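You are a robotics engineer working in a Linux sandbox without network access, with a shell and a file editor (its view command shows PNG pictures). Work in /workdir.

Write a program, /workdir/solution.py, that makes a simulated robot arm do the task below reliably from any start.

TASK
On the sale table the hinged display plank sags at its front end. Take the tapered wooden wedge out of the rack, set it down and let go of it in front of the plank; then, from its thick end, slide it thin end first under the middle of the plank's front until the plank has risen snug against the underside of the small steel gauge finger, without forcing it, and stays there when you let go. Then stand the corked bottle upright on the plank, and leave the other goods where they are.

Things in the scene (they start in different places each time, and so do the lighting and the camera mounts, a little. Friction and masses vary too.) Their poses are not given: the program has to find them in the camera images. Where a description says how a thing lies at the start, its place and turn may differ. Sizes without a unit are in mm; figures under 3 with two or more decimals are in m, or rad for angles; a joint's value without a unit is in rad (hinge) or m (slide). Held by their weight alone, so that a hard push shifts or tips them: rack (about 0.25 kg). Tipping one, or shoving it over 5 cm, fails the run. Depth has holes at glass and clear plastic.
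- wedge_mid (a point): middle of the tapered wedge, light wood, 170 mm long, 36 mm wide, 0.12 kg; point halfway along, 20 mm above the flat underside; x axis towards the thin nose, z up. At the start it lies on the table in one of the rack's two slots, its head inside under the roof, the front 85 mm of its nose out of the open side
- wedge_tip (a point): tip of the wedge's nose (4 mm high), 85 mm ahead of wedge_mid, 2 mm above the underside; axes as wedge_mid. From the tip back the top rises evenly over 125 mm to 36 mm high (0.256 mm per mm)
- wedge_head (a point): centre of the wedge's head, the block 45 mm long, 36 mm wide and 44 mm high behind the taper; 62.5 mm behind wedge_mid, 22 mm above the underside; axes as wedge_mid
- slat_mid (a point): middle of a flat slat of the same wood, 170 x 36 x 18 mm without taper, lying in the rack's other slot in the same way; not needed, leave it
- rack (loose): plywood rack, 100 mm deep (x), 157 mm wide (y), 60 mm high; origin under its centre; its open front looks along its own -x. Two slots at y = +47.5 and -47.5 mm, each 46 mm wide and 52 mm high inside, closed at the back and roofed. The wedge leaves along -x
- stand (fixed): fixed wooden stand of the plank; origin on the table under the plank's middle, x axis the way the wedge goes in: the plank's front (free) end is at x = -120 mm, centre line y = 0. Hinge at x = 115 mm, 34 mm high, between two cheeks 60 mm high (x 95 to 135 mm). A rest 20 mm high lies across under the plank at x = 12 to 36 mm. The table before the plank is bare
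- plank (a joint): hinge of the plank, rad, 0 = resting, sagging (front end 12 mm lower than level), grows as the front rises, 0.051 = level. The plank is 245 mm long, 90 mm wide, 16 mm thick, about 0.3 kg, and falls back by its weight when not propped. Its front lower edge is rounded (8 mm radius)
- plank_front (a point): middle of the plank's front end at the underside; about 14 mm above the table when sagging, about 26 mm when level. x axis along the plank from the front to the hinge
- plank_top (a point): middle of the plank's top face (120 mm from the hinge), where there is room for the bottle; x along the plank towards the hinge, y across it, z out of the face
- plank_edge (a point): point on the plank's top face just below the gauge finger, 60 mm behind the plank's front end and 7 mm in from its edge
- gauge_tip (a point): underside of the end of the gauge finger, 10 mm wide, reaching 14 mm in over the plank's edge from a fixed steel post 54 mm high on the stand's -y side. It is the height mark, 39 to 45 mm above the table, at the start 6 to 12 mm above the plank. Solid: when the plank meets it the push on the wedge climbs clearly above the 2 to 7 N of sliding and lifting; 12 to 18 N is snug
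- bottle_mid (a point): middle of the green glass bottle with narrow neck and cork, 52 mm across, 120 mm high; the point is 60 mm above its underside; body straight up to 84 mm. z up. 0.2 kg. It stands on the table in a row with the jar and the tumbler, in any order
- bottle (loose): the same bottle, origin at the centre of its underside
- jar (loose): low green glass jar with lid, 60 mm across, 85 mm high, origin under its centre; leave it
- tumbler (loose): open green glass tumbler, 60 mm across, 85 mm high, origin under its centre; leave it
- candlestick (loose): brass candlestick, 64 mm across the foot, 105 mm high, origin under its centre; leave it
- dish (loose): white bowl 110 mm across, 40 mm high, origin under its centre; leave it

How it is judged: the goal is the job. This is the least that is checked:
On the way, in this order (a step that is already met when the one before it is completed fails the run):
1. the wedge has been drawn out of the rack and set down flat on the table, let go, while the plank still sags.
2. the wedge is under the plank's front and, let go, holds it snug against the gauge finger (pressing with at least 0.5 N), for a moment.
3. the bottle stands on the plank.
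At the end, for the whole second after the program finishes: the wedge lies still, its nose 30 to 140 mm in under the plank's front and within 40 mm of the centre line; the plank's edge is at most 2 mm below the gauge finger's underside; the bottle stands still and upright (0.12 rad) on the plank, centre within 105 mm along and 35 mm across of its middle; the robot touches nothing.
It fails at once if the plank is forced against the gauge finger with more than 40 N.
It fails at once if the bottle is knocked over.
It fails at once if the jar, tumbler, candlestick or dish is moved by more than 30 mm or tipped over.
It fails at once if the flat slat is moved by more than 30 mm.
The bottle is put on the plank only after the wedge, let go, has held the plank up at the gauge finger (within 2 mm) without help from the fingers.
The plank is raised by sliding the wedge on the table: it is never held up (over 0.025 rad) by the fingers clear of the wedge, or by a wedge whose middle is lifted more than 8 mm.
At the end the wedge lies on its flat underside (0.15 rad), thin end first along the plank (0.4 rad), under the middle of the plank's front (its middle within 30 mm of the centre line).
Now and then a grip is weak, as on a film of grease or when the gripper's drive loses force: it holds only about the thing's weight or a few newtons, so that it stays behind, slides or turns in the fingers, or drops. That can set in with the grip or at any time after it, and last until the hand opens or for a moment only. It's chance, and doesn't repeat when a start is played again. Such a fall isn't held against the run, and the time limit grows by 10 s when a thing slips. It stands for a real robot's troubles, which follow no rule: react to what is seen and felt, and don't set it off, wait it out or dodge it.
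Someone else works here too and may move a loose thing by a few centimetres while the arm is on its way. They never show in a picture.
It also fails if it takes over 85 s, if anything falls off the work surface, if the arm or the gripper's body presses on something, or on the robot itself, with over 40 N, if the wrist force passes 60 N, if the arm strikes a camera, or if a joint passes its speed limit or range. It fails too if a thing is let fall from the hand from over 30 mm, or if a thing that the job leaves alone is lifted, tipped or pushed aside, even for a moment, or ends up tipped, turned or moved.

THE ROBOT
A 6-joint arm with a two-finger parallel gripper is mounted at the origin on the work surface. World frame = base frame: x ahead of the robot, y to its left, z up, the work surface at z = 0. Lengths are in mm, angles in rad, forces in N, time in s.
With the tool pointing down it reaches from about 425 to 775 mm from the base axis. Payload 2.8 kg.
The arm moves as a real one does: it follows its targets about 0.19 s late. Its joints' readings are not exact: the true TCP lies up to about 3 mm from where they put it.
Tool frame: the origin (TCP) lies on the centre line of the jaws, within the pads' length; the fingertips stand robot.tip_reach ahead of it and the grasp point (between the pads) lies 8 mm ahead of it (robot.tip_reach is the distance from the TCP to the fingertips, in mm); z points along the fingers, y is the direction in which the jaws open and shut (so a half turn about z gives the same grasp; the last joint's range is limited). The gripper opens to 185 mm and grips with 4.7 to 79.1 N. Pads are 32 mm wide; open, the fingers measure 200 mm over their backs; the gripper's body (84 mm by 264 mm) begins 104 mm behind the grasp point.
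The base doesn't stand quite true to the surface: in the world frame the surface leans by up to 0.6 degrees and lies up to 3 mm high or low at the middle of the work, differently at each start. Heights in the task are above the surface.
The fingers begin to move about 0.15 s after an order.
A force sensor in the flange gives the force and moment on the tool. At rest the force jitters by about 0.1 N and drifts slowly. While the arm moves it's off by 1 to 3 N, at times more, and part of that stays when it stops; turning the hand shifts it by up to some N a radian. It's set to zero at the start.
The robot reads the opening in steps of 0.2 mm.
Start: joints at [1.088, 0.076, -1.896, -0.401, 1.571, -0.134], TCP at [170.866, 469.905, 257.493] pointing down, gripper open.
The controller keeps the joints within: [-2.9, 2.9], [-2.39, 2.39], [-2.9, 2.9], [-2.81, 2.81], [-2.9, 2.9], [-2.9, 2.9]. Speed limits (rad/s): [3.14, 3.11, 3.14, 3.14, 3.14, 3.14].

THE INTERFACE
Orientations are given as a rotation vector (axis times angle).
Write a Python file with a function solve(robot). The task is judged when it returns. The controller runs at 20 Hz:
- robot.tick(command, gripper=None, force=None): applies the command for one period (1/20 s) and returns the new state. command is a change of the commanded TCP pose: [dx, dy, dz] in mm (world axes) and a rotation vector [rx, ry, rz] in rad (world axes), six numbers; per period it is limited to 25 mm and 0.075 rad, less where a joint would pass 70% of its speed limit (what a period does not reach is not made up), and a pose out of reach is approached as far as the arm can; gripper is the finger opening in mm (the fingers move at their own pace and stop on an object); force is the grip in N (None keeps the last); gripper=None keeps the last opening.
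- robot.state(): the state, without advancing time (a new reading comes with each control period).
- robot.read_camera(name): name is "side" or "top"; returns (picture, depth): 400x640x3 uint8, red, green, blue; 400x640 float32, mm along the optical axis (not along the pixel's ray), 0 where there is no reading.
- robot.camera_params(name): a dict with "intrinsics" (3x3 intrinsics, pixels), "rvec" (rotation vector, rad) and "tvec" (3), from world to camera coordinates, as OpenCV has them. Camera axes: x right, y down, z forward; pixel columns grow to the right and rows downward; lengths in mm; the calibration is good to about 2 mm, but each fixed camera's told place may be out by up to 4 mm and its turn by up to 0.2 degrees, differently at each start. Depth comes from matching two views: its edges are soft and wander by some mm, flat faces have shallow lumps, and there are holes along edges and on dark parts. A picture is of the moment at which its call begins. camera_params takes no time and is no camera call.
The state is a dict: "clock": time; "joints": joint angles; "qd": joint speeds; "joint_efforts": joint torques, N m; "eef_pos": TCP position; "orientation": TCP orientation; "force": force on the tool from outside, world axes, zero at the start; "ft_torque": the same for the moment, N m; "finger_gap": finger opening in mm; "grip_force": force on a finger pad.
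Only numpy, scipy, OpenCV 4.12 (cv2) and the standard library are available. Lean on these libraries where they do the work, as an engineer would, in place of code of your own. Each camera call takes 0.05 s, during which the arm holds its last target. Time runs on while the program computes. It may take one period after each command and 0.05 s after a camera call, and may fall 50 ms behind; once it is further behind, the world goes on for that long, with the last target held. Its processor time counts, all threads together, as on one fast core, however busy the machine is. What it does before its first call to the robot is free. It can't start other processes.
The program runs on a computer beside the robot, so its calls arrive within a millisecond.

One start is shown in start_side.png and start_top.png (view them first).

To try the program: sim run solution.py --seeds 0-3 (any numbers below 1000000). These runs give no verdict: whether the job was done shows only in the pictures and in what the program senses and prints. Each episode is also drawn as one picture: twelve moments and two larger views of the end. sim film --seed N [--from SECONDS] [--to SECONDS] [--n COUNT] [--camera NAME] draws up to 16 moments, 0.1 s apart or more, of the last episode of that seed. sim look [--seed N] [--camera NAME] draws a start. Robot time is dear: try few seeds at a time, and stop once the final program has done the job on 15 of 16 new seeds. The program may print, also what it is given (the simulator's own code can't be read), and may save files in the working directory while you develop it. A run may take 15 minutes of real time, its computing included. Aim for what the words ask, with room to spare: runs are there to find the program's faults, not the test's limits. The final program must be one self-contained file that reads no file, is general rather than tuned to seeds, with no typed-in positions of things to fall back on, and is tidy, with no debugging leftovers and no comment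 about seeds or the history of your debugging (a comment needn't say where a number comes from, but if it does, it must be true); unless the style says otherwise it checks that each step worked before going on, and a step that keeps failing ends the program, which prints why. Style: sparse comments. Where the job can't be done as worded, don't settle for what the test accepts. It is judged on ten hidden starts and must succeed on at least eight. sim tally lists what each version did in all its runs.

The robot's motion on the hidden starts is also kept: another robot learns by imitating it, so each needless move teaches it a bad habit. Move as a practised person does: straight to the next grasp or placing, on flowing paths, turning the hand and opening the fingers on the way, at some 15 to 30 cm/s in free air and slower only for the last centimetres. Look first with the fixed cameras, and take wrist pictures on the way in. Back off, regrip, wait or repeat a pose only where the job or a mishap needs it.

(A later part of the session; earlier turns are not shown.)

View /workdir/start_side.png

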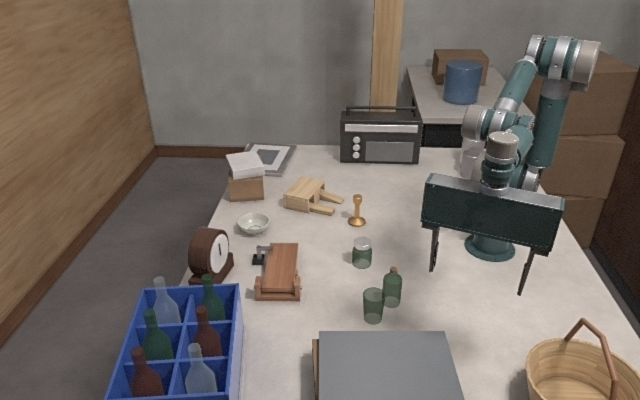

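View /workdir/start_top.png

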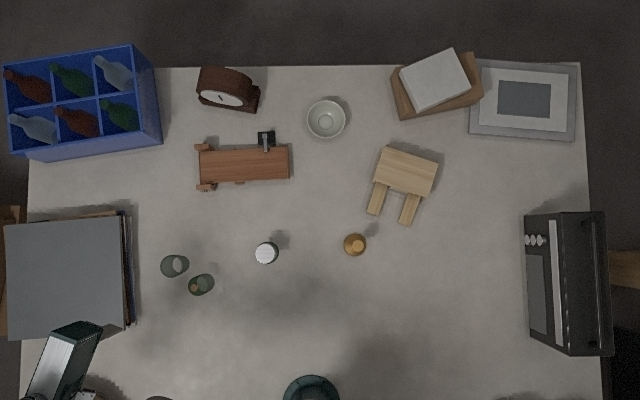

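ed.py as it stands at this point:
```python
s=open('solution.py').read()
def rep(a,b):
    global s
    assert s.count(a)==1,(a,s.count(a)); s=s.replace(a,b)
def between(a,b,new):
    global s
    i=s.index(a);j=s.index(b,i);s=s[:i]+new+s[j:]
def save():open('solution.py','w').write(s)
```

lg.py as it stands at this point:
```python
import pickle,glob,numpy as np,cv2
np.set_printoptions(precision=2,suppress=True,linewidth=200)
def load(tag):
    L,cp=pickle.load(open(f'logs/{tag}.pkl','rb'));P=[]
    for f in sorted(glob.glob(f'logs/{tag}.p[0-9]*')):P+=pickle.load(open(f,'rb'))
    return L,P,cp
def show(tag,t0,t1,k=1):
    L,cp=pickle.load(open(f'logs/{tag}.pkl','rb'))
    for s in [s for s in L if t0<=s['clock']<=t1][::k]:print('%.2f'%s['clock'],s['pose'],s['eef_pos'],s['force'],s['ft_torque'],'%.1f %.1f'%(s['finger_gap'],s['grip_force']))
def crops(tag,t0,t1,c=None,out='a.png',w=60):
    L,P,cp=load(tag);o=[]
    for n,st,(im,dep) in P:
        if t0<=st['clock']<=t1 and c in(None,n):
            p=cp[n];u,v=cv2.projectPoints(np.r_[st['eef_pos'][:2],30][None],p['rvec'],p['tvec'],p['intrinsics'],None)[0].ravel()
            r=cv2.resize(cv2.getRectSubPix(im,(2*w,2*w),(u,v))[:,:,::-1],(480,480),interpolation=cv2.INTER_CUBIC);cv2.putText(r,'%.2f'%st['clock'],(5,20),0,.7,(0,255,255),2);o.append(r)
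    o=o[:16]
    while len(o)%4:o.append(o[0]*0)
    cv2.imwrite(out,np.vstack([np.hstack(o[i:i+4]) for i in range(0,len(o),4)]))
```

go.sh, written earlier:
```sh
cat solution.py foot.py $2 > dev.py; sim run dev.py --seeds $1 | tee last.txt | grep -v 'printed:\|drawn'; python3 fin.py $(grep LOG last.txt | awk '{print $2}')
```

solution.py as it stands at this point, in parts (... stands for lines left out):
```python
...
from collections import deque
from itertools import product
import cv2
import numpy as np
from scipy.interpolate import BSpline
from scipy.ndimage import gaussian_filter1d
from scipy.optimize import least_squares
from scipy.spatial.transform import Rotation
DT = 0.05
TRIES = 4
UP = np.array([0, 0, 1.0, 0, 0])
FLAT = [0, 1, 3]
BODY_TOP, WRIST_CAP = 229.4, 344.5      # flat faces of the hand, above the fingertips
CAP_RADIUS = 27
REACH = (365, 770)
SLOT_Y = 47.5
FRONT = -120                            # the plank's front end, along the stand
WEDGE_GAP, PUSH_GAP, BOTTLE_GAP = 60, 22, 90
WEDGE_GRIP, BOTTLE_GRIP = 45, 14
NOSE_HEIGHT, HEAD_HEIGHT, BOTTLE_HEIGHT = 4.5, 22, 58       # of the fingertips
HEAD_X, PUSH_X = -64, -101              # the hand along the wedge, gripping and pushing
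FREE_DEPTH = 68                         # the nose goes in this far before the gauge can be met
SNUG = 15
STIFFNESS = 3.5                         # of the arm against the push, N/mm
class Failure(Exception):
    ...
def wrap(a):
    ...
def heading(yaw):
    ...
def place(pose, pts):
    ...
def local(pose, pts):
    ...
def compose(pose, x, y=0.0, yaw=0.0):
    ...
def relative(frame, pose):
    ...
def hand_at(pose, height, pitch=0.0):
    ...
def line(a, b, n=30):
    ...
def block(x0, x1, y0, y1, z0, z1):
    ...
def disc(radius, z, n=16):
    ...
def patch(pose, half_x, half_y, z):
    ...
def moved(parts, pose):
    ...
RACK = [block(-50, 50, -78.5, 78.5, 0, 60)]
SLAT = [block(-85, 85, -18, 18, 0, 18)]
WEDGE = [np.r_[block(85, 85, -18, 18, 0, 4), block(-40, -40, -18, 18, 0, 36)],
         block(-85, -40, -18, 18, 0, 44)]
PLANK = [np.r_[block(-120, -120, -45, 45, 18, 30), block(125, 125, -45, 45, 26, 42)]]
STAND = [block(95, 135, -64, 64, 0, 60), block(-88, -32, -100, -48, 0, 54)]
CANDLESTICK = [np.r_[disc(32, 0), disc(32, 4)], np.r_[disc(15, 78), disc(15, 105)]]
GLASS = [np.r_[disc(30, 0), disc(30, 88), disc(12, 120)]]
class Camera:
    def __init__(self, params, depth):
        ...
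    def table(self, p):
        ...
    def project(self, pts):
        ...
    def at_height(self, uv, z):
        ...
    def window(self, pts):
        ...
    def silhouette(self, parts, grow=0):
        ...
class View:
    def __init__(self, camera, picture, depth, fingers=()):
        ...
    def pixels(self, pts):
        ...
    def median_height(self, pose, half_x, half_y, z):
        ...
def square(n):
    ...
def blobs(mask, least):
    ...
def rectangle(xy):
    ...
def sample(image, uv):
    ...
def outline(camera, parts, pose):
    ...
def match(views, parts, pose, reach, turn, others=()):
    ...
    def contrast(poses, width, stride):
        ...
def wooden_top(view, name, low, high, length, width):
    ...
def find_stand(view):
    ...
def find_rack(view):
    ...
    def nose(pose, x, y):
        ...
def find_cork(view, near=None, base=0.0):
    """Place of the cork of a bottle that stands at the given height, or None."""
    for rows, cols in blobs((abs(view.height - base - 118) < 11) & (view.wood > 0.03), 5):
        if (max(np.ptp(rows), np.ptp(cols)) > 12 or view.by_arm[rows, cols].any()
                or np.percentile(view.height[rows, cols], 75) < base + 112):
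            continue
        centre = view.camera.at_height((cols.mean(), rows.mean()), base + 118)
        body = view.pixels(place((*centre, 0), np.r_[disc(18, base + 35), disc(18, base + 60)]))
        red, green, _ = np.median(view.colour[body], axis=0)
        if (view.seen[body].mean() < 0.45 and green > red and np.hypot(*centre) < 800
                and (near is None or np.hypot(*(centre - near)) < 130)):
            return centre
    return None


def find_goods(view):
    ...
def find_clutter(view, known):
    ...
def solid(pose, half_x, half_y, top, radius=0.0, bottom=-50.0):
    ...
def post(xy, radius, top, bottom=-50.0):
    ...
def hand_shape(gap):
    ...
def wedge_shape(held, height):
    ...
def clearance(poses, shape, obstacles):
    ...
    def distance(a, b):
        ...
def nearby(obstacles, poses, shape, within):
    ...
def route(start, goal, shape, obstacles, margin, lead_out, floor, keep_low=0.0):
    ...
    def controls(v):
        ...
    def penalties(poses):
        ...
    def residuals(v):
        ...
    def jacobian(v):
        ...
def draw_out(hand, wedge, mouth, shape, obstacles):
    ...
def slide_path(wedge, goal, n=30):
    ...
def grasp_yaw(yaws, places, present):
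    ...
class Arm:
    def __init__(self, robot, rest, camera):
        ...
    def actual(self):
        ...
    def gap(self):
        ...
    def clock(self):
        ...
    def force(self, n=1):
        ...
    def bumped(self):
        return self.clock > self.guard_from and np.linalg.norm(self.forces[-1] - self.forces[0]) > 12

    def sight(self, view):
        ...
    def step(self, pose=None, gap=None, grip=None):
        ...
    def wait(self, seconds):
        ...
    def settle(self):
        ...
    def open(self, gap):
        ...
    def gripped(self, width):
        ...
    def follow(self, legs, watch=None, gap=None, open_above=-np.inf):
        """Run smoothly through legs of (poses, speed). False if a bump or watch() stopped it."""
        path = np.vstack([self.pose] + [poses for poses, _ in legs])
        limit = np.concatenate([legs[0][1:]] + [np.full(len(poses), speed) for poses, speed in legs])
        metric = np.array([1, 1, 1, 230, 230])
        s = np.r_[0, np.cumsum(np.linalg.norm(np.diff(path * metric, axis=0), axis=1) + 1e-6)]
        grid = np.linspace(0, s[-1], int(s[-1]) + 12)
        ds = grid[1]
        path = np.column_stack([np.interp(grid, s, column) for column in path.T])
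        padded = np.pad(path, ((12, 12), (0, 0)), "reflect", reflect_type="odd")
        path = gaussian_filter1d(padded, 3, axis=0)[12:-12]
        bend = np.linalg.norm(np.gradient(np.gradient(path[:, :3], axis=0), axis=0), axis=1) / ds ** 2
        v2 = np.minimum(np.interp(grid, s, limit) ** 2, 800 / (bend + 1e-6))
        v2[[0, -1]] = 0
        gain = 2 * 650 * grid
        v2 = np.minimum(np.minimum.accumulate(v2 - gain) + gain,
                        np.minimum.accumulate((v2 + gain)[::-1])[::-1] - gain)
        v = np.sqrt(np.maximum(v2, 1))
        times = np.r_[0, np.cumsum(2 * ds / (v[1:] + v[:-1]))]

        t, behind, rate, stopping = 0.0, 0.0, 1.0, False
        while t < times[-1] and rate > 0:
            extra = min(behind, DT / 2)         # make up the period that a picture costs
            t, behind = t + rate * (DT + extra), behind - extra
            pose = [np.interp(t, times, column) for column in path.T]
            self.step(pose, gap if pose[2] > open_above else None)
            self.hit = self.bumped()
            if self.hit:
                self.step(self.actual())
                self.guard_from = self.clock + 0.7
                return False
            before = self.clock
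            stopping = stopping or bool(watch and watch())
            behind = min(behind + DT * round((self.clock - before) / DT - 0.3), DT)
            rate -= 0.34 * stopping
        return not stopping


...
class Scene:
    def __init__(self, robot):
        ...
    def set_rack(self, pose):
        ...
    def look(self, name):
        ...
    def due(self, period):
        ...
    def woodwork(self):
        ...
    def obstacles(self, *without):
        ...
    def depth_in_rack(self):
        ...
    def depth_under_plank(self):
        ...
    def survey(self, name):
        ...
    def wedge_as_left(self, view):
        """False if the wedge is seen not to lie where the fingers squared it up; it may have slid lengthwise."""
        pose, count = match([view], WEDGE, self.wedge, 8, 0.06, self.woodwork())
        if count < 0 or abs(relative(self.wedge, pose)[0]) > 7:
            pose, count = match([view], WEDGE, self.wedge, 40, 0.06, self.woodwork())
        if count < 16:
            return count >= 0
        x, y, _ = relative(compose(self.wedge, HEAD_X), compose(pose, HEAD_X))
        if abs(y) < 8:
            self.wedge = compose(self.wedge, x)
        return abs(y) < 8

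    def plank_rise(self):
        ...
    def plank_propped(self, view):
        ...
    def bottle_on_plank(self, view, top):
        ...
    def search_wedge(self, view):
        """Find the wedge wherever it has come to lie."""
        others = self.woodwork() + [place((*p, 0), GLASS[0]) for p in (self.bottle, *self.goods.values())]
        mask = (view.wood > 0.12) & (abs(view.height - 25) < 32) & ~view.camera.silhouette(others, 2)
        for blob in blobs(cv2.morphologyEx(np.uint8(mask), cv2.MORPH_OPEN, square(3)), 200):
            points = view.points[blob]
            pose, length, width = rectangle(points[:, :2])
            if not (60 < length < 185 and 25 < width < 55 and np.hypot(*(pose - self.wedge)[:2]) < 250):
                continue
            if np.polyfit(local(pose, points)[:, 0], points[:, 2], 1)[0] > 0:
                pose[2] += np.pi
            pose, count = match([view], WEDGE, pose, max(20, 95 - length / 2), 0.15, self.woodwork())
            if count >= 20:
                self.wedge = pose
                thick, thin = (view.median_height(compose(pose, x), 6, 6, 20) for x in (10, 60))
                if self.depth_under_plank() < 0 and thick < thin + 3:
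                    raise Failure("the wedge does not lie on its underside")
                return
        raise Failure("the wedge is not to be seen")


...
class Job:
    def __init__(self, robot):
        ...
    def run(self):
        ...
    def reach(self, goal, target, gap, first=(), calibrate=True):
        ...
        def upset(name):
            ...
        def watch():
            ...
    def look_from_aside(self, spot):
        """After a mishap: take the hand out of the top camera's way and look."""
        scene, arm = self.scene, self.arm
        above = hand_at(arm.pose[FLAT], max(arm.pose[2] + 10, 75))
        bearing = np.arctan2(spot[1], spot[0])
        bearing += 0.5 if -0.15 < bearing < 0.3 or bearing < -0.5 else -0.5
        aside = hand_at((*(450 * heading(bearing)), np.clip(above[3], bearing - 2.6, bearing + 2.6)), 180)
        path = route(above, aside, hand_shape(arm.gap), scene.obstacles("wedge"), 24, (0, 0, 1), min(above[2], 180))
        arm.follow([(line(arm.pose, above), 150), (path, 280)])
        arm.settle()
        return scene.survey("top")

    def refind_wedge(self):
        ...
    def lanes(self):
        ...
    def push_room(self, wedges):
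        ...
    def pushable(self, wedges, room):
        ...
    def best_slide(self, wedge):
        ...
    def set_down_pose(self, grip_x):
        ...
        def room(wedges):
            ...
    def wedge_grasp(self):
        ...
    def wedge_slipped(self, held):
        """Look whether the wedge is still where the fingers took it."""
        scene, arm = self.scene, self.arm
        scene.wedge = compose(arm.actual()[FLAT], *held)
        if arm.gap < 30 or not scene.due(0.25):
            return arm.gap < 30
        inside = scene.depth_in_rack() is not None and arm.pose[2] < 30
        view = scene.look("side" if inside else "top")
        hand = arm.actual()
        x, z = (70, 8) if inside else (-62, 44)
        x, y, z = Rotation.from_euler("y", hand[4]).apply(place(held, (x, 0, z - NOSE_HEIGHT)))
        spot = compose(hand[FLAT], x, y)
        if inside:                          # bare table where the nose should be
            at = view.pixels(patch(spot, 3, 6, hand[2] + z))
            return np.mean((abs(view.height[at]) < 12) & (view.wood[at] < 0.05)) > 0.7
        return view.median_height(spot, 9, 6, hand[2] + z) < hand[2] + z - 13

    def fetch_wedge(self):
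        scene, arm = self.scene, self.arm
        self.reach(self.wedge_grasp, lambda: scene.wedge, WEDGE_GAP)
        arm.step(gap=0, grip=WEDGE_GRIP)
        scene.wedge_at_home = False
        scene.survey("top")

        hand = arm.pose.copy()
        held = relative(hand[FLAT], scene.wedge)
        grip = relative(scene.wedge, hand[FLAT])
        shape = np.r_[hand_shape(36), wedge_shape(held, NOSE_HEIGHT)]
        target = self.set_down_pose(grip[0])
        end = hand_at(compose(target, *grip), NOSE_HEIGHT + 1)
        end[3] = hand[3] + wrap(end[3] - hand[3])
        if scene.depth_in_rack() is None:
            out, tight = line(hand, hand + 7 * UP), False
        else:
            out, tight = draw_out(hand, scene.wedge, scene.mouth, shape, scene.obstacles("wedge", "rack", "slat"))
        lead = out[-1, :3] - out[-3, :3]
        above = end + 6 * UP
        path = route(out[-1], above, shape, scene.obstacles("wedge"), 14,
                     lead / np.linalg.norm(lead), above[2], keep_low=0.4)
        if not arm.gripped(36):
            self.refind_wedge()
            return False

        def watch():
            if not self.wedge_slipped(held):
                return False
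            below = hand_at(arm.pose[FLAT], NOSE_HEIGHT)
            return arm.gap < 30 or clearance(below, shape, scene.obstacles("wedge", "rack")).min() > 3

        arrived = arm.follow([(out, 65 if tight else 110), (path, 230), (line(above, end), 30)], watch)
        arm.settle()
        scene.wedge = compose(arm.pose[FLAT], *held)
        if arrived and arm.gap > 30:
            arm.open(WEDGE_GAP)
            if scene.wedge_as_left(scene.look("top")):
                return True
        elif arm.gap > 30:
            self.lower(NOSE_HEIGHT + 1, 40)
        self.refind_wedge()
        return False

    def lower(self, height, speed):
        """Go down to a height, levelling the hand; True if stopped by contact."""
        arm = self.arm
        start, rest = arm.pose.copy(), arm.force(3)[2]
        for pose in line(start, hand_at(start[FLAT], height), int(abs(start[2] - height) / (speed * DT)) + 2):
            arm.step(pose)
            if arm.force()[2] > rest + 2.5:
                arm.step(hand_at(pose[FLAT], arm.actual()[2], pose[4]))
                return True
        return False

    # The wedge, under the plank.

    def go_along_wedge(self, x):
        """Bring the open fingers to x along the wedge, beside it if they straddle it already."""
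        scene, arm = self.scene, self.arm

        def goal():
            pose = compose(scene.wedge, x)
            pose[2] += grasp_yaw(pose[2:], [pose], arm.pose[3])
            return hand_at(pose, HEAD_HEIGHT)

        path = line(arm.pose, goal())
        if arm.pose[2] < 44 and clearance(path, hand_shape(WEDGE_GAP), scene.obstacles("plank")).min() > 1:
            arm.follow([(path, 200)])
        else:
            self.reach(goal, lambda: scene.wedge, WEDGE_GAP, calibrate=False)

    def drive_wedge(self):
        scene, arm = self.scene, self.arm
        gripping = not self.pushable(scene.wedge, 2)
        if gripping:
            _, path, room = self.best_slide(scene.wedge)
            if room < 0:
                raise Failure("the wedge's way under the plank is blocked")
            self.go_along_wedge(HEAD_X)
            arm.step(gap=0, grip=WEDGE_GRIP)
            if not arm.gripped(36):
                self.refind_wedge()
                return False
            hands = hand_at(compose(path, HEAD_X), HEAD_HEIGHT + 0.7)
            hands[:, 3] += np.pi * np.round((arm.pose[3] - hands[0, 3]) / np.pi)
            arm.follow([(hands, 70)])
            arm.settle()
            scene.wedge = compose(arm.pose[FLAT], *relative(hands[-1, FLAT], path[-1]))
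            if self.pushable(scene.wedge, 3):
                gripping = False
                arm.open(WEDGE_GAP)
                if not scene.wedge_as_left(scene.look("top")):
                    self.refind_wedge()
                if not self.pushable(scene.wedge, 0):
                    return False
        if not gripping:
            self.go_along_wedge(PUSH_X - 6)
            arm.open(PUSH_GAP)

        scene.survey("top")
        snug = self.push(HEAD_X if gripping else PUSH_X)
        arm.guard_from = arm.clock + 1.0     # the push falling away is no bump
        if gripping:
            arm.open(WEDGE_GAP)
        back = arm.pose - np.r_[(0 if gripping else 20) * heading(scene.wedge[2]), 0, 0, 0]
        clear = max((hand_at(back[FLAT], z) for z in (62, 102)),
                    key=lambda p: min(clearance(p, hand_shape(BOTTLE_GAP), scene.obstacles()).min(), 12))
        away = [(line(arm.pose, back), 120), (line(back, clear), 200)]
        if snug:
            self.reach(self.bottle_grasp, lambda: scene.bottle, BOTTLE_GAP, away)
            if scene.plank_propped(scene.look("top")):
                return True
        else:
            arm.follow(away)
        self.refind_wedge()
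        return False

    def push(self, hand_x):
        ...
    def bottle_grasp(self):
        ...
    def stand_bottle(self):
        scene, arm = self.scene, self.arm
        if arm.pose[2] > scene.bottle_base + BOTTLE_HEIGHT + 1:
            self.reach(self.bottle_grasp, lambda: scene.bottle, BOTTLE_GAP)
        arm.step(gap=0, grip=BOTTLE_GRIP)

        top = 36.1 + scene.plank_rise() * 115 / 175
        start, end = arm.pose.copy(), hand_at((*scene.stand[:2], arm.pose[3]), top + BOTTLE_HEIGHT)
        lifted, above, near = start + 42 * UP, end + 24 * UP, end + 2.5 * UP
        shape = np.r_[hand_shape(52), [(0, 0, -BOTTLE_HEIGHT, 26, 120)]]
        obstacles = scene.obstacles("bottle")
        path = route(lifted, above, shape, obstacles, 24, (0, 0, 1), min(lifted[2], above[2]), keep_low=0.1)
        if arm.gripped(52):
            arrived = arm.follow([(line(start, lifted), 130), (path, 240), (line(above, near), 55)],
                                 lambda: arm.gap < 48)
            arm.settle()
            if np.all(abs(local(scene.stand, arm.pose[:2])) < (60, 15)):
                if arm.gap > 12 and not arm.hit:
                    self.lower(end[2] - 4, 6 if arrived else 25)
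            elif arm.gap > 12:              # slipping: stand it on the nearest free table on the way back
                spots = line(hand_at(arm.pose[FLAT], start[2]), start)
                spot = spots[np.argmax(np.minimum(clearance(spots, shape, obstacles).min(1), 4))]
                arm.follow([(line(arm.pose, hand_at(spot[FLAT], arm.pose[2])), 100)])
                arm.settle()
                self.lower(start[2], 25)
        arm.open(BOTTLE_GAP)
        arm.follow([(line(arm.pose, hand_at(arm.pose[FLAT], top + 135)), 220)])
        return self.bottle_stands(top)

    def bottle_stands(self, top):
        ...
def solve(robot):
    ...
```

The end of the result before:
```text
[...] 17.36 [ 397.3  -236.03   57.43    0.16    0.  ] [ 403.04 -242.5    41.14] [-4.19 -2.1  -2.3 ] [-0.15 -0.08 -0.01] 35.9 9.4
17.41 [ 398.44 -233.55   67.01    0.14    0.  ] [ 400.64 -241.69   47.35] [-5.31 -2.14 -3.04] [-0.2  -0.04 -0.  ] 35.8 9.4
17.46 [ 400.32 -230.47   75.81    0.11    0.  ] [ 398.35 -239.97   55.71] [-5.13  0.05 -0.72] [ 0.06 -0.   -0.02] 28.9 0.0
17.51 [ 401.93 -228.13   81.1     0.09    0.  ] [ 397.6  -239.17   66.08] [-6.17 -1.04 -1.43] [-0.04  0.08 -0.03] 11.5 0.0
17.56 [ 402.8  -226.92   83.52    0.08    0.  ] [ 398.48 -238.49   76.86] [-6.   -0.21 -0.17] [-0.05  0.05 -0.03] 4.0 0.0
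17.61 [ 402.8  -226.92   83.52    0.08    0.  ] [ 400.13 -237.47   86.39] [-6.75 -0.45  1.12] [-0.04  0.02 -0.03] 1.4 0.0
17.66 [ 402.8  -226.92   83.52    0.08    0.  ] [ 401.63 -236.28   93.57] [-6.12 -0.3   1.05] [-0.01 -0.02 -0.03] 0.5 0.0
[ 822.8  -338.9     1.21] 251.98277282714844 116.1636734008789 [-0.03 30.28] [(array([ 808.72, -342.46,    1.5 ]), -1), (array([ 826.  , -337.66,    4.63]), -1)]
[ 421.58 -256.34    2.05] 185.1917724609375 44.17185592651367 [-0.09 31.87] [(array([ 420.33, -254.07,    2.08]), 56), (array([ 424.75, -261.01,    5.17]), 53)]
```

```bash
cd /workdir; python3 - <<'E'
from ed import *
rep('''        red, green, _ = np.median(view.colour[body], axis=0)
        if (view.seen[body].mean() < 0.45 and green > red and np.hypot(*centre) < 800''','''        if (view.seen[body].mean() < 0.45 and np.hypot(*centre) < 800''')
rep('60 < length < 185 and 25 < width < 55','55 < length < 205 and 25 < width < 70')
rep('bearing += 0.5 if -0.15 < bearing < 0.3 or bearing < -0.5 else -0.5','bearing += 0.7 if bearing < 0.1 else -0.7')
rep('maxlen=8)','maxlen=16)')
rep('''        return self.clock > self.guard_from and np.linalg.norm(self.forces[-1] - self.forces[0]) > 12
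''','''        return self.clock > self.guard_from and np.linalg.norm(self.force() - np.median(self.forces, axis=0)) > 12

    def holds(self, width, grip):
        return self.gap > width - 4 and self.state["grip_force"] > 0.55 * grip
''')
rep('self.guard_from = self.clock + 0.7','self.guard_from = self.clock + 1.0')
rep('HEAD_HEIGHT + 0.7','HEAD_HEIGHT + 0.3')
rep('''        if arm.gap < 30 or not scene.due(0.25):
            return arm.gap < 30
''','''        if not arm.holds(36, WEDGE_GRIP):
            return True
        if not scene.due(0.25):
            return False
''')
rep('lambda: arm.gap < 48)','lambda: not arm.holds(52, BOTTLE_GRIP))')
rep('''        """False if the wedge is seen not to lie where the fingers squared it up; it may have slid lengthwise."""''',
'''        """Whether the wedge lies as the fingers squared it up, None if hidden. It may have slid lengthwise."""''')
rep('            return count >= 0\n','            return False if count < 0 else None\n')
rep('        return abs(y) < 8\n','        return bool(abs(y) < 8)\n')
between('        if arrived and arm.gap > 30:','    def lower','''        if arm.gap > 30:
            if not arrived:
                self.lower(NOSE_HEIGHT + 1, 40)
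                arm.settle()
            arm.open(WEDGE_GAP)
            in_place = scene.wedge_as_left(scene.look("top"))
            if in_place or (arrived and in_place is None):
                return arrived
        self.refind_wedge()
        return False

''')
rep('if not scene.wedge_as_left(scene.look("top")):','if scene.wedge_as_left(scene.look("top")) is False:')
between('    def go_along_wedge','    def drive_wedge','''    def go_along_wedge(self, x):
        def goal():
            pose = compose(self.scene.wedge, x)
            pose[2] += grasp_yaw(pose[2:], [pose], self.arm.pose[3])
            return hand_at(pose, HEAD_HEIGHT)

        self.go_to_wedge(goal, calibrate=False)

''')
rep('''    def fetch_wedge(self):
        scene, arm = self.scene, self.arm
        self.reach(self.wedge_grasp, lambda: scene.wedge, WEDGE_GAP)
''','''    def go_to_wedge(self, goal, calibrate):
        """Bring the open fingers to goal(), alongside the wedge if they straddle it already."""
        scene, arm = self.scene, self.arm
        path = line(arm.pose, goal())
        if arm.pose[2] < 44 and clearance(path, hand_shape(WEDGE_GAP), scene.obstacles("plank")).min() > 2:
            arm.follow([(path, 200)])
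        else:
            self.reach(goal, lambda: scene.wedge, WEDGE_GAP, calibrate=calibrate)

    def fetch_wedge(self):
        scene, arm = self.scene, self.arm
        self.go_to_wedge(self.wedge_grasp, calibrate=True)
''')
save()
E
sh go.sh 0,1,5 inj.py
```

```text
seed 0: ran (41.67 s, 0.22 s of it while the program computed)
  peaks (forces smoothed over 0.04 s; joint_speed as a share of its limit): {'wrist_N': 16.48, 'joint_speed': 0.39}
    LOG 544_247
    0.19 stand [544.86 248.     1.38] rack [ 535.52 -212.13    0.05] -47.5 bottle [368.79 226.32]
    0.19-4.14 reach -> None off [-4.1   0.   -0.63]
    4.31-4.56 gripped -> True 35.776
    6.91 INJECT dropw
    7.11-7.11 wedge_slipped -> True 
    7.16-7.16 wedge_slipped -> True 
    7.21-7.21 wedge_slipped -> True 
    7.26-7.26 wedge_slipped -> True 
    7.31-7.31 wedge_slipped -> True 
    7.36-7.36 wedge_slipped -> True 
    7.41-7.41 wedge_slipped -> True 
    7.46-7.46 wedge_slipped -> True 
    7.51-7.51 wedge_slipped -> True 
    7.56-7.56 wedge_slipped -> True 
    7.61-7.61 wedge_slipped -> True 
    7.66-7.66 wedge_slipped -> True 
    8.26-10.91 refind_wedge -> None wedge@stand [-497.5    19.72    0.63] depth -308.9
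    0.19-10.91 fetch_wedge -> False wedge@stand [-497.5    19.72    0.63] depth -308.9
    10.91-13.56 reach -> None off [-3.5  -0.5  -0.44]
    13.66-13.96 gripped -> True 35.776
    14.11-14.11 wedge_slipped -> True 
    14.16-14.16 wedge_slipped -> True 
    14.21-14.21 wedge_slipped -> True 
    14.26-14.26 wedge_slipped -> True 
    14.31-14.31 wedge_slipped -> True 
    14.36-14.36 wedge_slipped -> True 
    14.41-14.41 wedge_slipped -> True 
    15.91-15.91 bumped -> True [-2.96 -1.46 12.21]
    16.36-16.76 lower -> True [502.37   9.14  13.66  -1.75  -0.01]
    17.41-17.41 wedge_as_left -> True 
    10.91-17.41 fetch_wedge -> False wedge@stand [-227.17   -1.23    0.01] depth -22.2
    17.81-18.11 gripped -> True 35.776
    19.31-19.31 wedge_as_left -> True 
    17.41-19.31 fetch_wedge -> True wedge@stand [-217.87    0.      0.  ] depth -12.9
    20.56-25.06 push -> True wedge@stand [-107.7    0.     0. ] depth 97.3
    25.06-27.46 reach -> None off [-5.  -0.5 -0.4]
    27.51-27.51 plank_propped -> True 
    19.31-27.51 drive_wedge -> True wedge@stand [-107.7    0.     0. ] depth 97.3
    27.56-27.96 gripped -> True 51.6
    28.86 INJECT dropb
    33.56 top sees bottle [368.87 226.3 ] -> [462.68 227.59]
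    33.56 top sees tumbler [295.91 331.81] -> [300.4  333.36]
    27.51-33.56 stand_bottle -> False [ 434.74 -116.68  181.06   -1.75   -0.  ]
    33.56-35.76 reach -> None off [-4.    0.   -0.55]
    35.81-36.21 gripped -> True 51.6
    38.26-38.96 lower -> True [545.52 248.58 101.62  -1.74  -0.  ]
    33.56-40.31 stand_bottle -> True [544.71 248.32 176.42  -1.74  -0.  ]
    DONE
seed 1: ran (39.42 s, 0.32 s of it while the program computed)
  peaks (forces smoothed over 0.04 s; joint_speed as a share of its limit): {'wrist_N': 20.34, 'joint_speed': 0.37}
    LOG 613_287
    0.18 stand [613.2  287.07   1.76] rack [ 545.6  -266.45    0.2 ] 47.5 bottle [418.59 162.65]
    0.18-3.98 reach -> None off [ 3.   -4.5   0.11]
    4.27-4.37 gripped -> True 35.776
    4.72 INJECT stay
    4.92-4.92 wedge_slipped -> True 
    5.37-5.52 lower -> False [ 409.02 -245.94    8.31    0.2    -0.  ]
    6.37-6.37 wedge_as_left -> None 
    6.37-9.17 refind_wedge -> None wedge@stand [-486.    246.57    1.56] depth -365.0
    0.18-9.17 fetch_wedge -> False wedge@stand [-486.    246.57    1.56] depth -365.0
    9.17-11.37 reach -> None off [ 1.   -4.    0.54]
    11.47-11.77 gripped -> True 35.776
    16.77-16.77 wedge_as_left -> True 
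    9.17-16.77 fetch_wedge -> True wedge@stand [-216.07   -0.      0.  ] depth -11.1
    18.07-23.17 push -> True wedge@stand [-105.52   -0.      0.  ] depth 99.5
    23.17-25.77 reach -> None off [ 2.5  -5.   -0.12]
    25.82-25.82 plank_propped -> True 
    16.77-25.82 drive_wedge -> True wedge@stand [-105.52   -0.      0.  ] depth 99.5
    25.87-26.27 gripped -> True 51.428000000000004
    26.27 INJECT stayb
    26.92-27.37 lower -> True [422.94 163.96  76.87  -1.43  -0.  ]
    25.82-31.02 stand_bottle -> False [ 426.08 -144.64  181.03   -1.43   -0.  ]
    31.02-33.02 reach -> None off [ 2.  -4.  -0.4]
    33.07-33.47 gripped -> True 51.428000000000004
    36.12-36.72 lower -> True [613.97 287.7  102.76  -1.43  -0.  ]
    31.02-38.07 stand_bottle -> True [613.2  287.42 176.77  -1.43  -0.  ]
    DONE
seed 5: ran (29.62 s, 0.42 s of it while the program computed)
  peaks (forces smoothed over 0.04 s; joint_speed as a share of its limit): {'wrist_N': 20.73, 'joint_speed': 0.39}
    LOG 584_262
    0.20 stand [584.29 262.02   1.49] rack [ 570.96 -189.79   -0.06] -47.5 bottle [423.91 146.35]
    0.20-4.10 reach -> None off [ 0.   -1.    3.55]
    4.34-4.49 gripped -> True 36.12
    6.49 INJECT drop
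    6.69-6.69 wedge_slipped -> True 
    6.74-6.74 wedge_slipped -> True 
    6.79-6.79 wedge_slipped -> True 
    6.84-6.84 wedge_slipped -> True 
    6.89-6.89 wedge_slipped -> True 
    6.94-6.94 wedge_slipped -> True 
    6.99-6.99 wedge_slipped -> True 
    7.04-7.04 wedge_slipped -> True 
    7.09-7.09 wedge_slipped -> True 
    7.14-7.14 wedge_slipped -> True 
    7.74-10.69 refind_wedge -> None wedge@stand [-488.13   99.62    0.65] depth -300.3
    0.20-10.69 fetch_wedge -> False wedge@stand [-488.13   99.62    0.65] depth -300.3
    10.69-13.24 reach -> None off [0.5  0.5  4.13]
    13.47-13.62 gripped -> True 35.776
    16.57-16.57 wedge_as_left -> True 
    10.69-16.57 fetch_wedge -> True wedge@stand [-217.14   -0.      0.  ] depth -12.1
    17.82-21.92 push -> True wedge@stand [-114.13   -0.      0.  ] depth 90.9
    21.92-24.27 reach -> None off [-1.    0.    4.04]
    24.32-24.32 plank_propped -> True 
    16.57-24.32 drive_wedge -> True wedge@stand [-114.13   -0.      0.  ] depth 90.9
    24.37-24.77 gripped -> True 51.772
    26.02 INJECT dropb
    26.82-27.07 lower -> True [583.36 260.25 126.06  -1.67  -0.  ]
    24.32-28.27 stand_bottle -> True [583.72 260.77 175.85  -1.67  -0.  ]
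    DONE
3 run
544_247 t=27.5 wedge [-106.68   -1.06   -0.01] 28 plank front height [33. 43.]
613_287 t=25.8 wedge [-103.53    3.25    0.01] 24 plank front height [32.2 43.7]
584_262 t=24.3 wedge [-114.47   -3.52   -0.05] 26 plank front height [ 32.4 286.2]
```

```bash
cd /workdir; python3 -c "
from lg import *
show('544_247',13.8,14.7);show('544_247',15.6,16.2);crops('544_247',10.5,18,'top',w=60)
for f in sorted(glob.glob('logs/[0-9]*.pkl')):
    L,cp=pickle.load(open(f,'rb'));g=np.array([s['grip_force'] for s in L]);w=np.array([s['finger_gap'] for s in L]);k=np.r_[0,0,0,[np.ptp(w[i-3:i+3])<.9 for i in range(3,len(w))]]>0
    print(f,[np.round(g[k&(abs(w-x)<1)].min(),1) for x in(36,51.5) if (k&(abs(w-x)<1)).any()])
"
```

View /workdir/a.png

```text
13.81 [ 438.66 -254.62    4.5    -1.13    0.  ] [ 435.24 -254.63   26.51] [  2.98 -15.45   0.26] [-0.56 -0.12 -0.15] 48.3 0.0
13.86 [ 438.66 -254.62    4.5    -1.13    0.  ] [ 435.37 -254.71   26.5 ] [  3.16 -15.26   0.3 ] [-0.55 -0.12 -0.14] 39.6 0.0
13.91 [ 438.66 -254.62    4.5    -1.13    0.  ] [ 435.42 -254.83   26.49] [  2.97 -14.87   1.13] [-0.51 -0.05 -0.15] 35.8 44.9
13.96 [ 438.66 -254.62    4.5    -1.13    0.  ] [ 435.46 -254.86   26.46] [  2.44 -15.04   1.75] [-0.49 -0.02 -0.14] 35.8 44.9
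14.01 [ 438.66 -254.61    5.4    -1.13    0.  ] [ 435.5  -254.9    26.44] [  2.46 -14.92   2.02] [-0.5   0.01 -0.15] 35.8 44.9
14.11 [ 438.56 -254.31    9.31   -1.13    0.  ] [ 435.56 -254.94   26.46] [  2.83 -15.11   0.77] [-0.55 -0.09 -0.15] 35.9 19.0
14.16 [ 437.73 -251.62   12.39   -1.15    0.  ] [ 435.57 -254.96   26.49] [  3.06 -15.2   -0.41] [-0.54 -0.1  -0.15] 35.9 8.7
14.21 [ 436.62 -247.66   13.73   -1.16    0.  ] [ 435.29 -254.73   26.9 ] [  3.15 -15.22  -1.49] [-0.55 -0.13 -0.14] 35.9 8.0
14.26 [ 435.37 -242.3    15.41   -1.18    0.  ] [ 435.28 -254.73   28.85] [  2.83 -15.34  -2.3 ] [-0.53 -0.09 -0.14] 35.9 7.9
14.31 [ 434.1  -235.47   17.51   -1.21    0.  ] [ 435.71 -254.57   32.16] [  3.32 -16.68  -0.5 ] [-0.71 -0.15 -0.14] 35.9 7.9
14.36 [ 432.95 -227.05   20.     -1.24    0.  ] [ 435.41 -252.24   35.13] [  3.22 -17.37  -0.57] [-0.74 -0.13 -0.15] 35.9 7.9
14.41 [ 432.09 -217.7    22.65   -1.26    0.  ] [ 434.36 -247.8    37.39] [  3.6  -17.66  -0.54] [-0.75 -0.13 -0.15] 35.9 7.9
14.46 [ 431.57 -208.05   25.24   -1.29    0.  ] [ 432.92 -241.52   39.23] [  2.54 -17.16  -1.8 ] [-0.67 -0.06 -0.15] 35.8 45.0
14.56 [ 431.36 -193.15   28.91   -1.32    0.  ] [ 430.3  -226.09   42.96] [  2.32 -15.73  -1.48] [-0.51 -0.05 -0.16] 35.8 45.0
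14.61 [ 431.72 -177.87   32.17   -1.35    0.  ] [ 429.52 -218.91   44.78] [  2.12 -17.78  -1.31] [-0.7  -0.06 -0.16] 35.8 45.0
14.66 [ 432.24 -167.54   34.04   -1.37    0.  ] [ 429.19 -210.36   46.84] [  1.32 -17.95  -1.87] [-0.73 -0.05 -0.17] 35.8 45.0
15.61 [492.55   8.44  13.48  -1.74   0.  ] [468.74 -23.02  41.49] [ -1.25 -17.46  -1.31] [-0.62  0.08 -0.15] 35.8 45.0
15.66 [495.92  12.57  12.76  -1.75   0.  ] [474.08 -15.62  40.65] [ -0.89 -17.8   -1.84] [-0.62  0.08 -0.16] 35.8 45.0
15.71 [498.16  15.31  11.79  -1.76   0.  ] [479.64  -8.15  39.83] [ -0.92 -16.6   -0.7 ] [-0.55  0.04 -0.17] 35.8 45.0
15.81 [499.34  16.75  10.11  -1.76   0.  ] [490.16   3.45  39.48] [ -1.83 -17.67   6.54] [-1.37  0.31 -0.19] 35.8 45.0
15.86 [499.69  17.19   8.34  -1.76   0.  ] [493.54   6.85  39.34] [ -2.4  -18.12   9.02] [-1.69  0.48 -0.18] 35.8 45.0
15.91 [499.78  17.3    6.97  -1.76   0.  ] [495.99   9.03  39.01] [ -2.59 -18.69  11.56] [-2.    0.57 -0.2 ] 35.8 45.0
15.96 [499.7    9.53  16.54  -1.75  -0.  ] [497.32  10.72  37.96] [ -2.17 -18.68  10.58] [-1.91  0.44 -0.18] 35.8 45.0
16.01 [499.7    9.53  16.54  -1.75  -0.  ] [497.66  11.42  36.98] [ -1.39 -15.93  10.28] [-1.29  0.09 -0.1 ] 35.8 45.0
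16.06 [499.7    9.53  16.54  -1.75  -0.  ] [497.7   11.39  37.05] [  0.6  -17.72   7.87] [-1.3  -0.35 -0.01] 35.8 45.0
16.11 [499.7    9.53  16.54  -1.75  -0.  ] [497.12  11.36  37.38] [ -1.49 -16.86   0.48] [-0.67 -0.02 -0.13] 35.8 45.0
16.16 [499.7    9.53  16.54  -1.75  -0.  ] [496.18  11.14  37.6 ] [ -2.17 -16.82  -1.61] [-0.59  0.11 -0.15] 35.8 45.0
logs/509_184.pkl [np.float64(44.3), np.float64(14.0)]
logs/509_185.pkl [np.float64(44.4), np.float64(14.0)]
logs/524_71.pkl [np.float64(8.8), np.float64(14.0)]
logs/544_247.pkl [np.float64(7.9), np.float64(14.0)]
logs/545_249.pkl [np.float64(44.4), np.float64(14.0)]
logs/558_80.pkl [np.float64(45.0), np.float64(14.0)]
logs/569_237.pkl [np.float64(44.2), np.float64(14.0)]
logs/576_234.pkl [np.float64(44.8), np.float64(14.0)]
logs/577_95.pkl [np.float64(44.3)]
logs/584_262.pkl [np.float64(44.3), np.float64(14.0)]
logs/594_124.pkl [np.float64(44.7), np.float64(14.0)]
logs/613_285.pkl [np.float64(44.6), np.float64(14.0)]
logs/613_287.pkl [np.float64(44.9), np.float64(14.0)]
logs/618_99.pkl [np.float64(19.8), np.float64(14.0)]
Traceback (most recent call last):
  File "<string>", line 6, in <module>
    print(f,[np.round(g[k&(abs(w-x)<1)].min(),1) for x in(36,51.5) if (k&(abs(w-x)<1)).any()])
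                                                                       ~^^~~~~~~~~~~~
ValueError: operands could not be broadcast together with shapes (3,) (0,)
```

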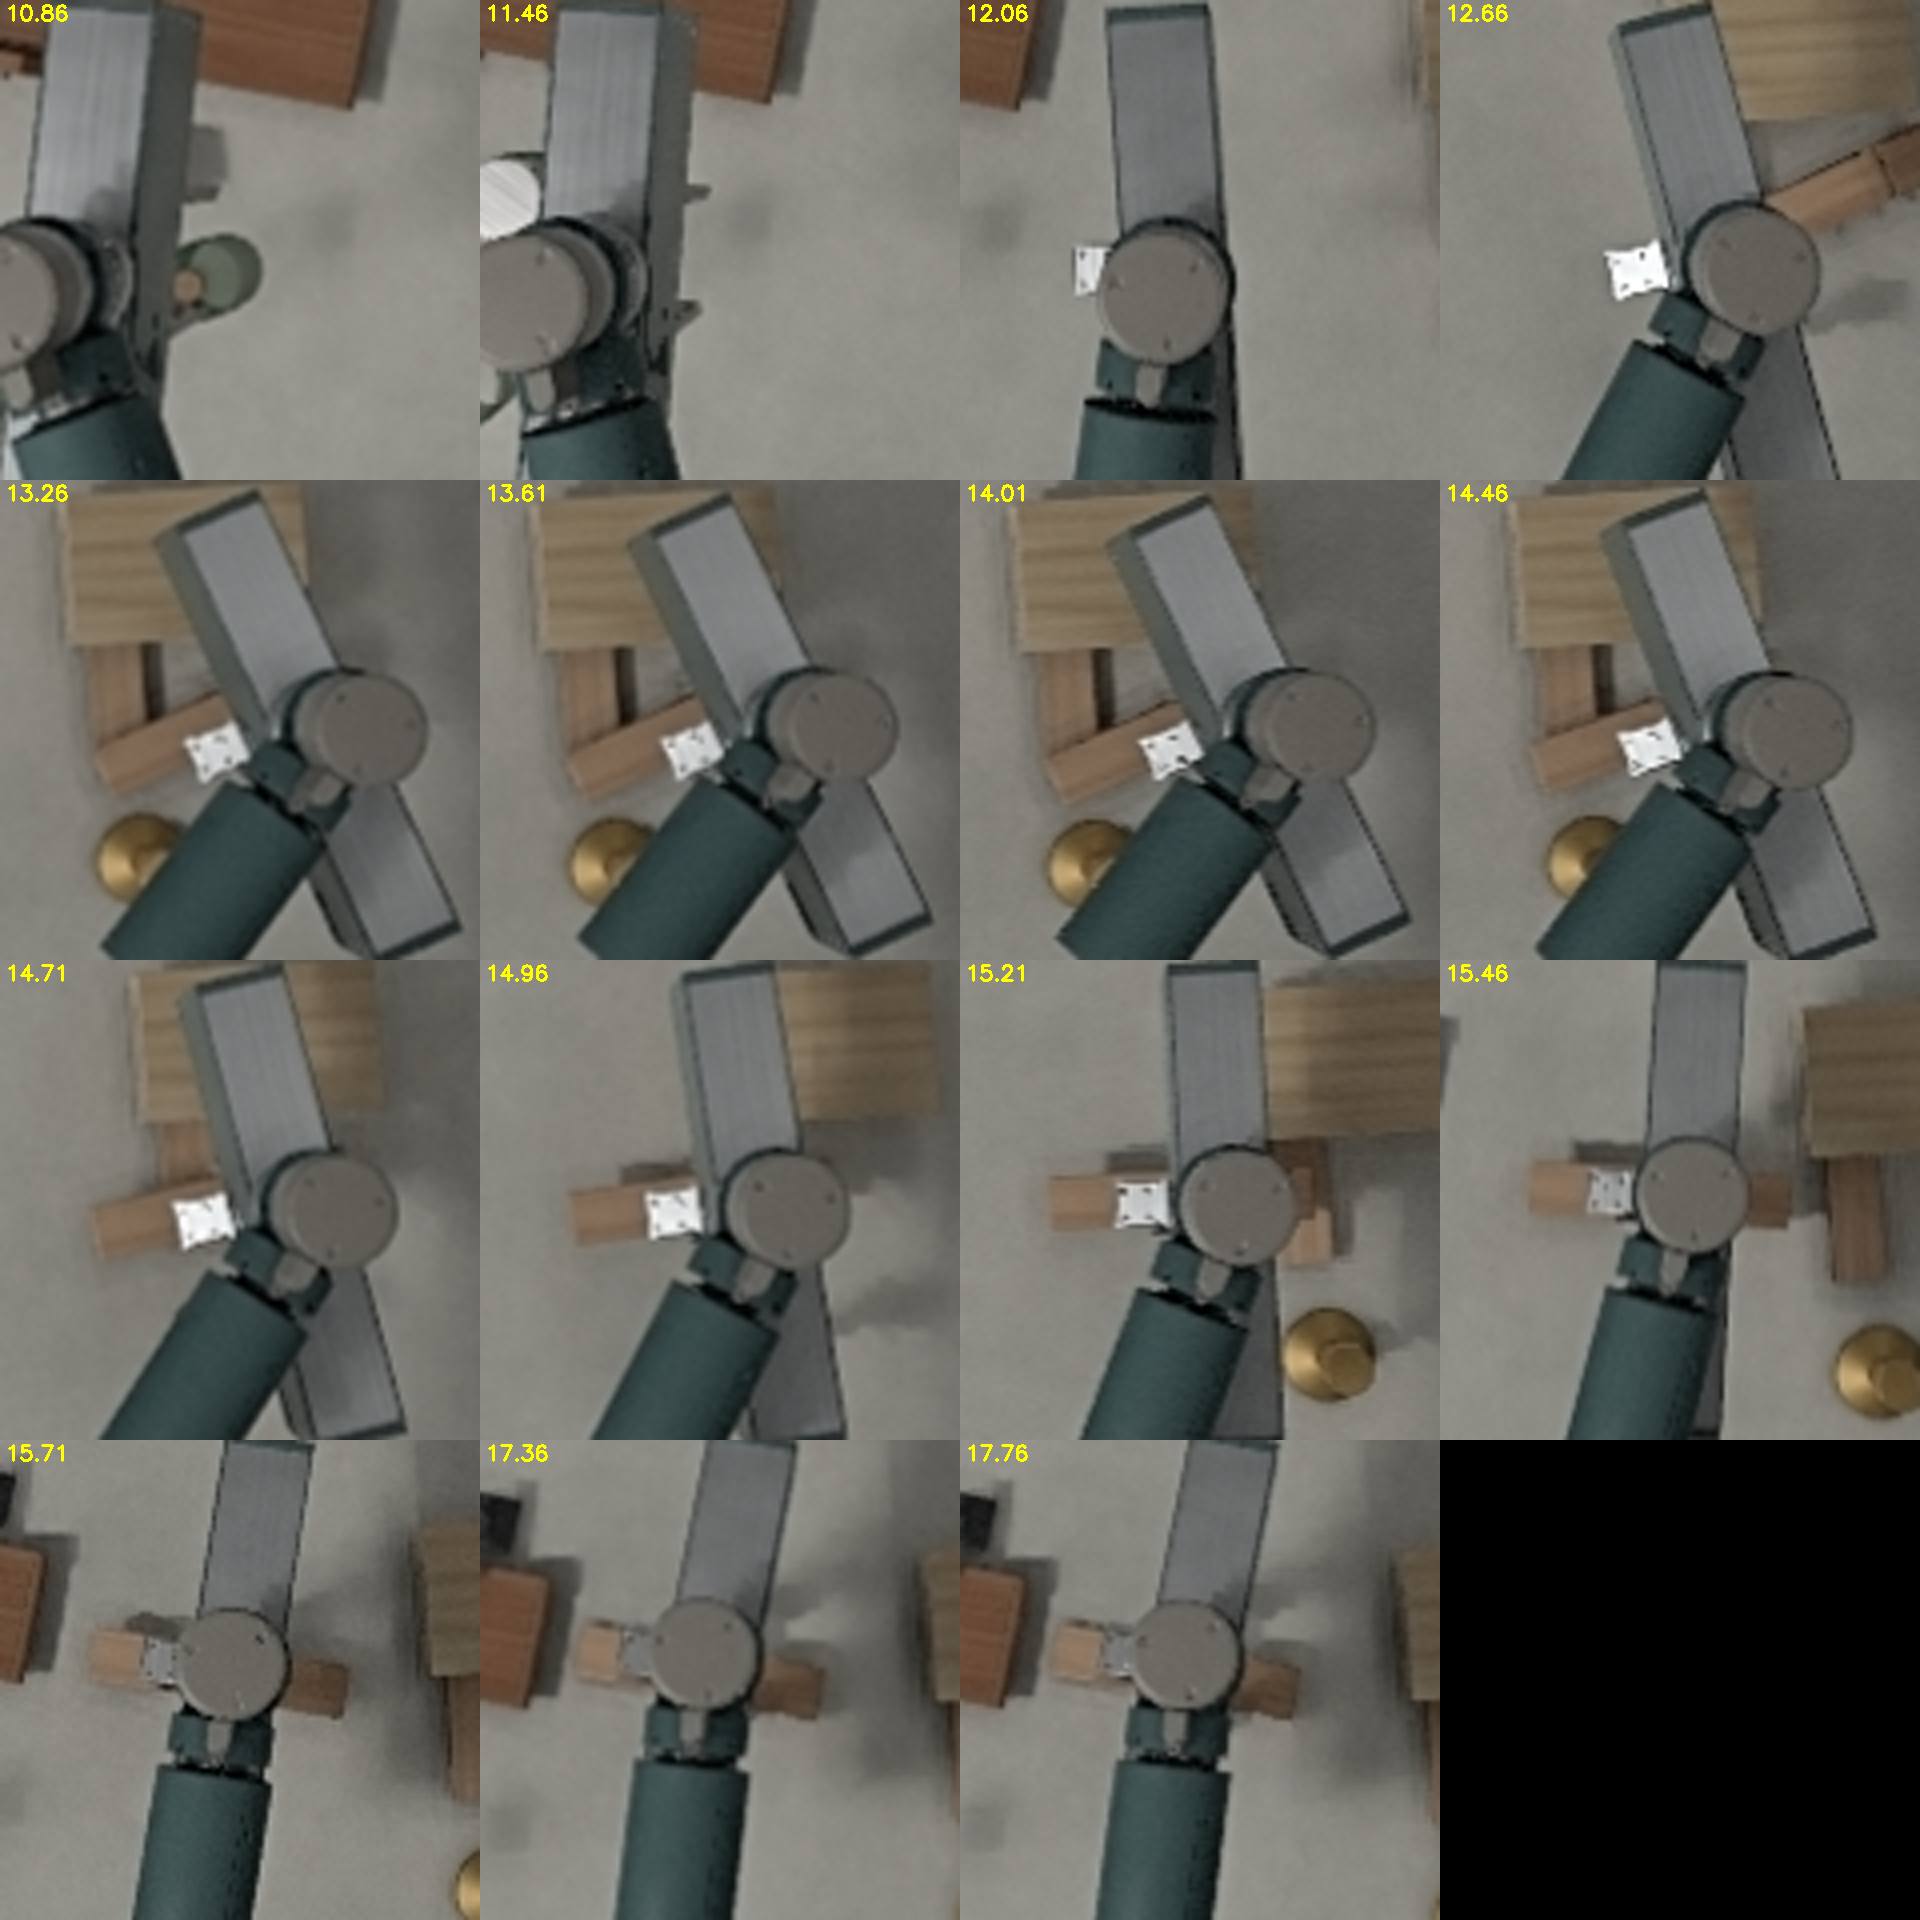

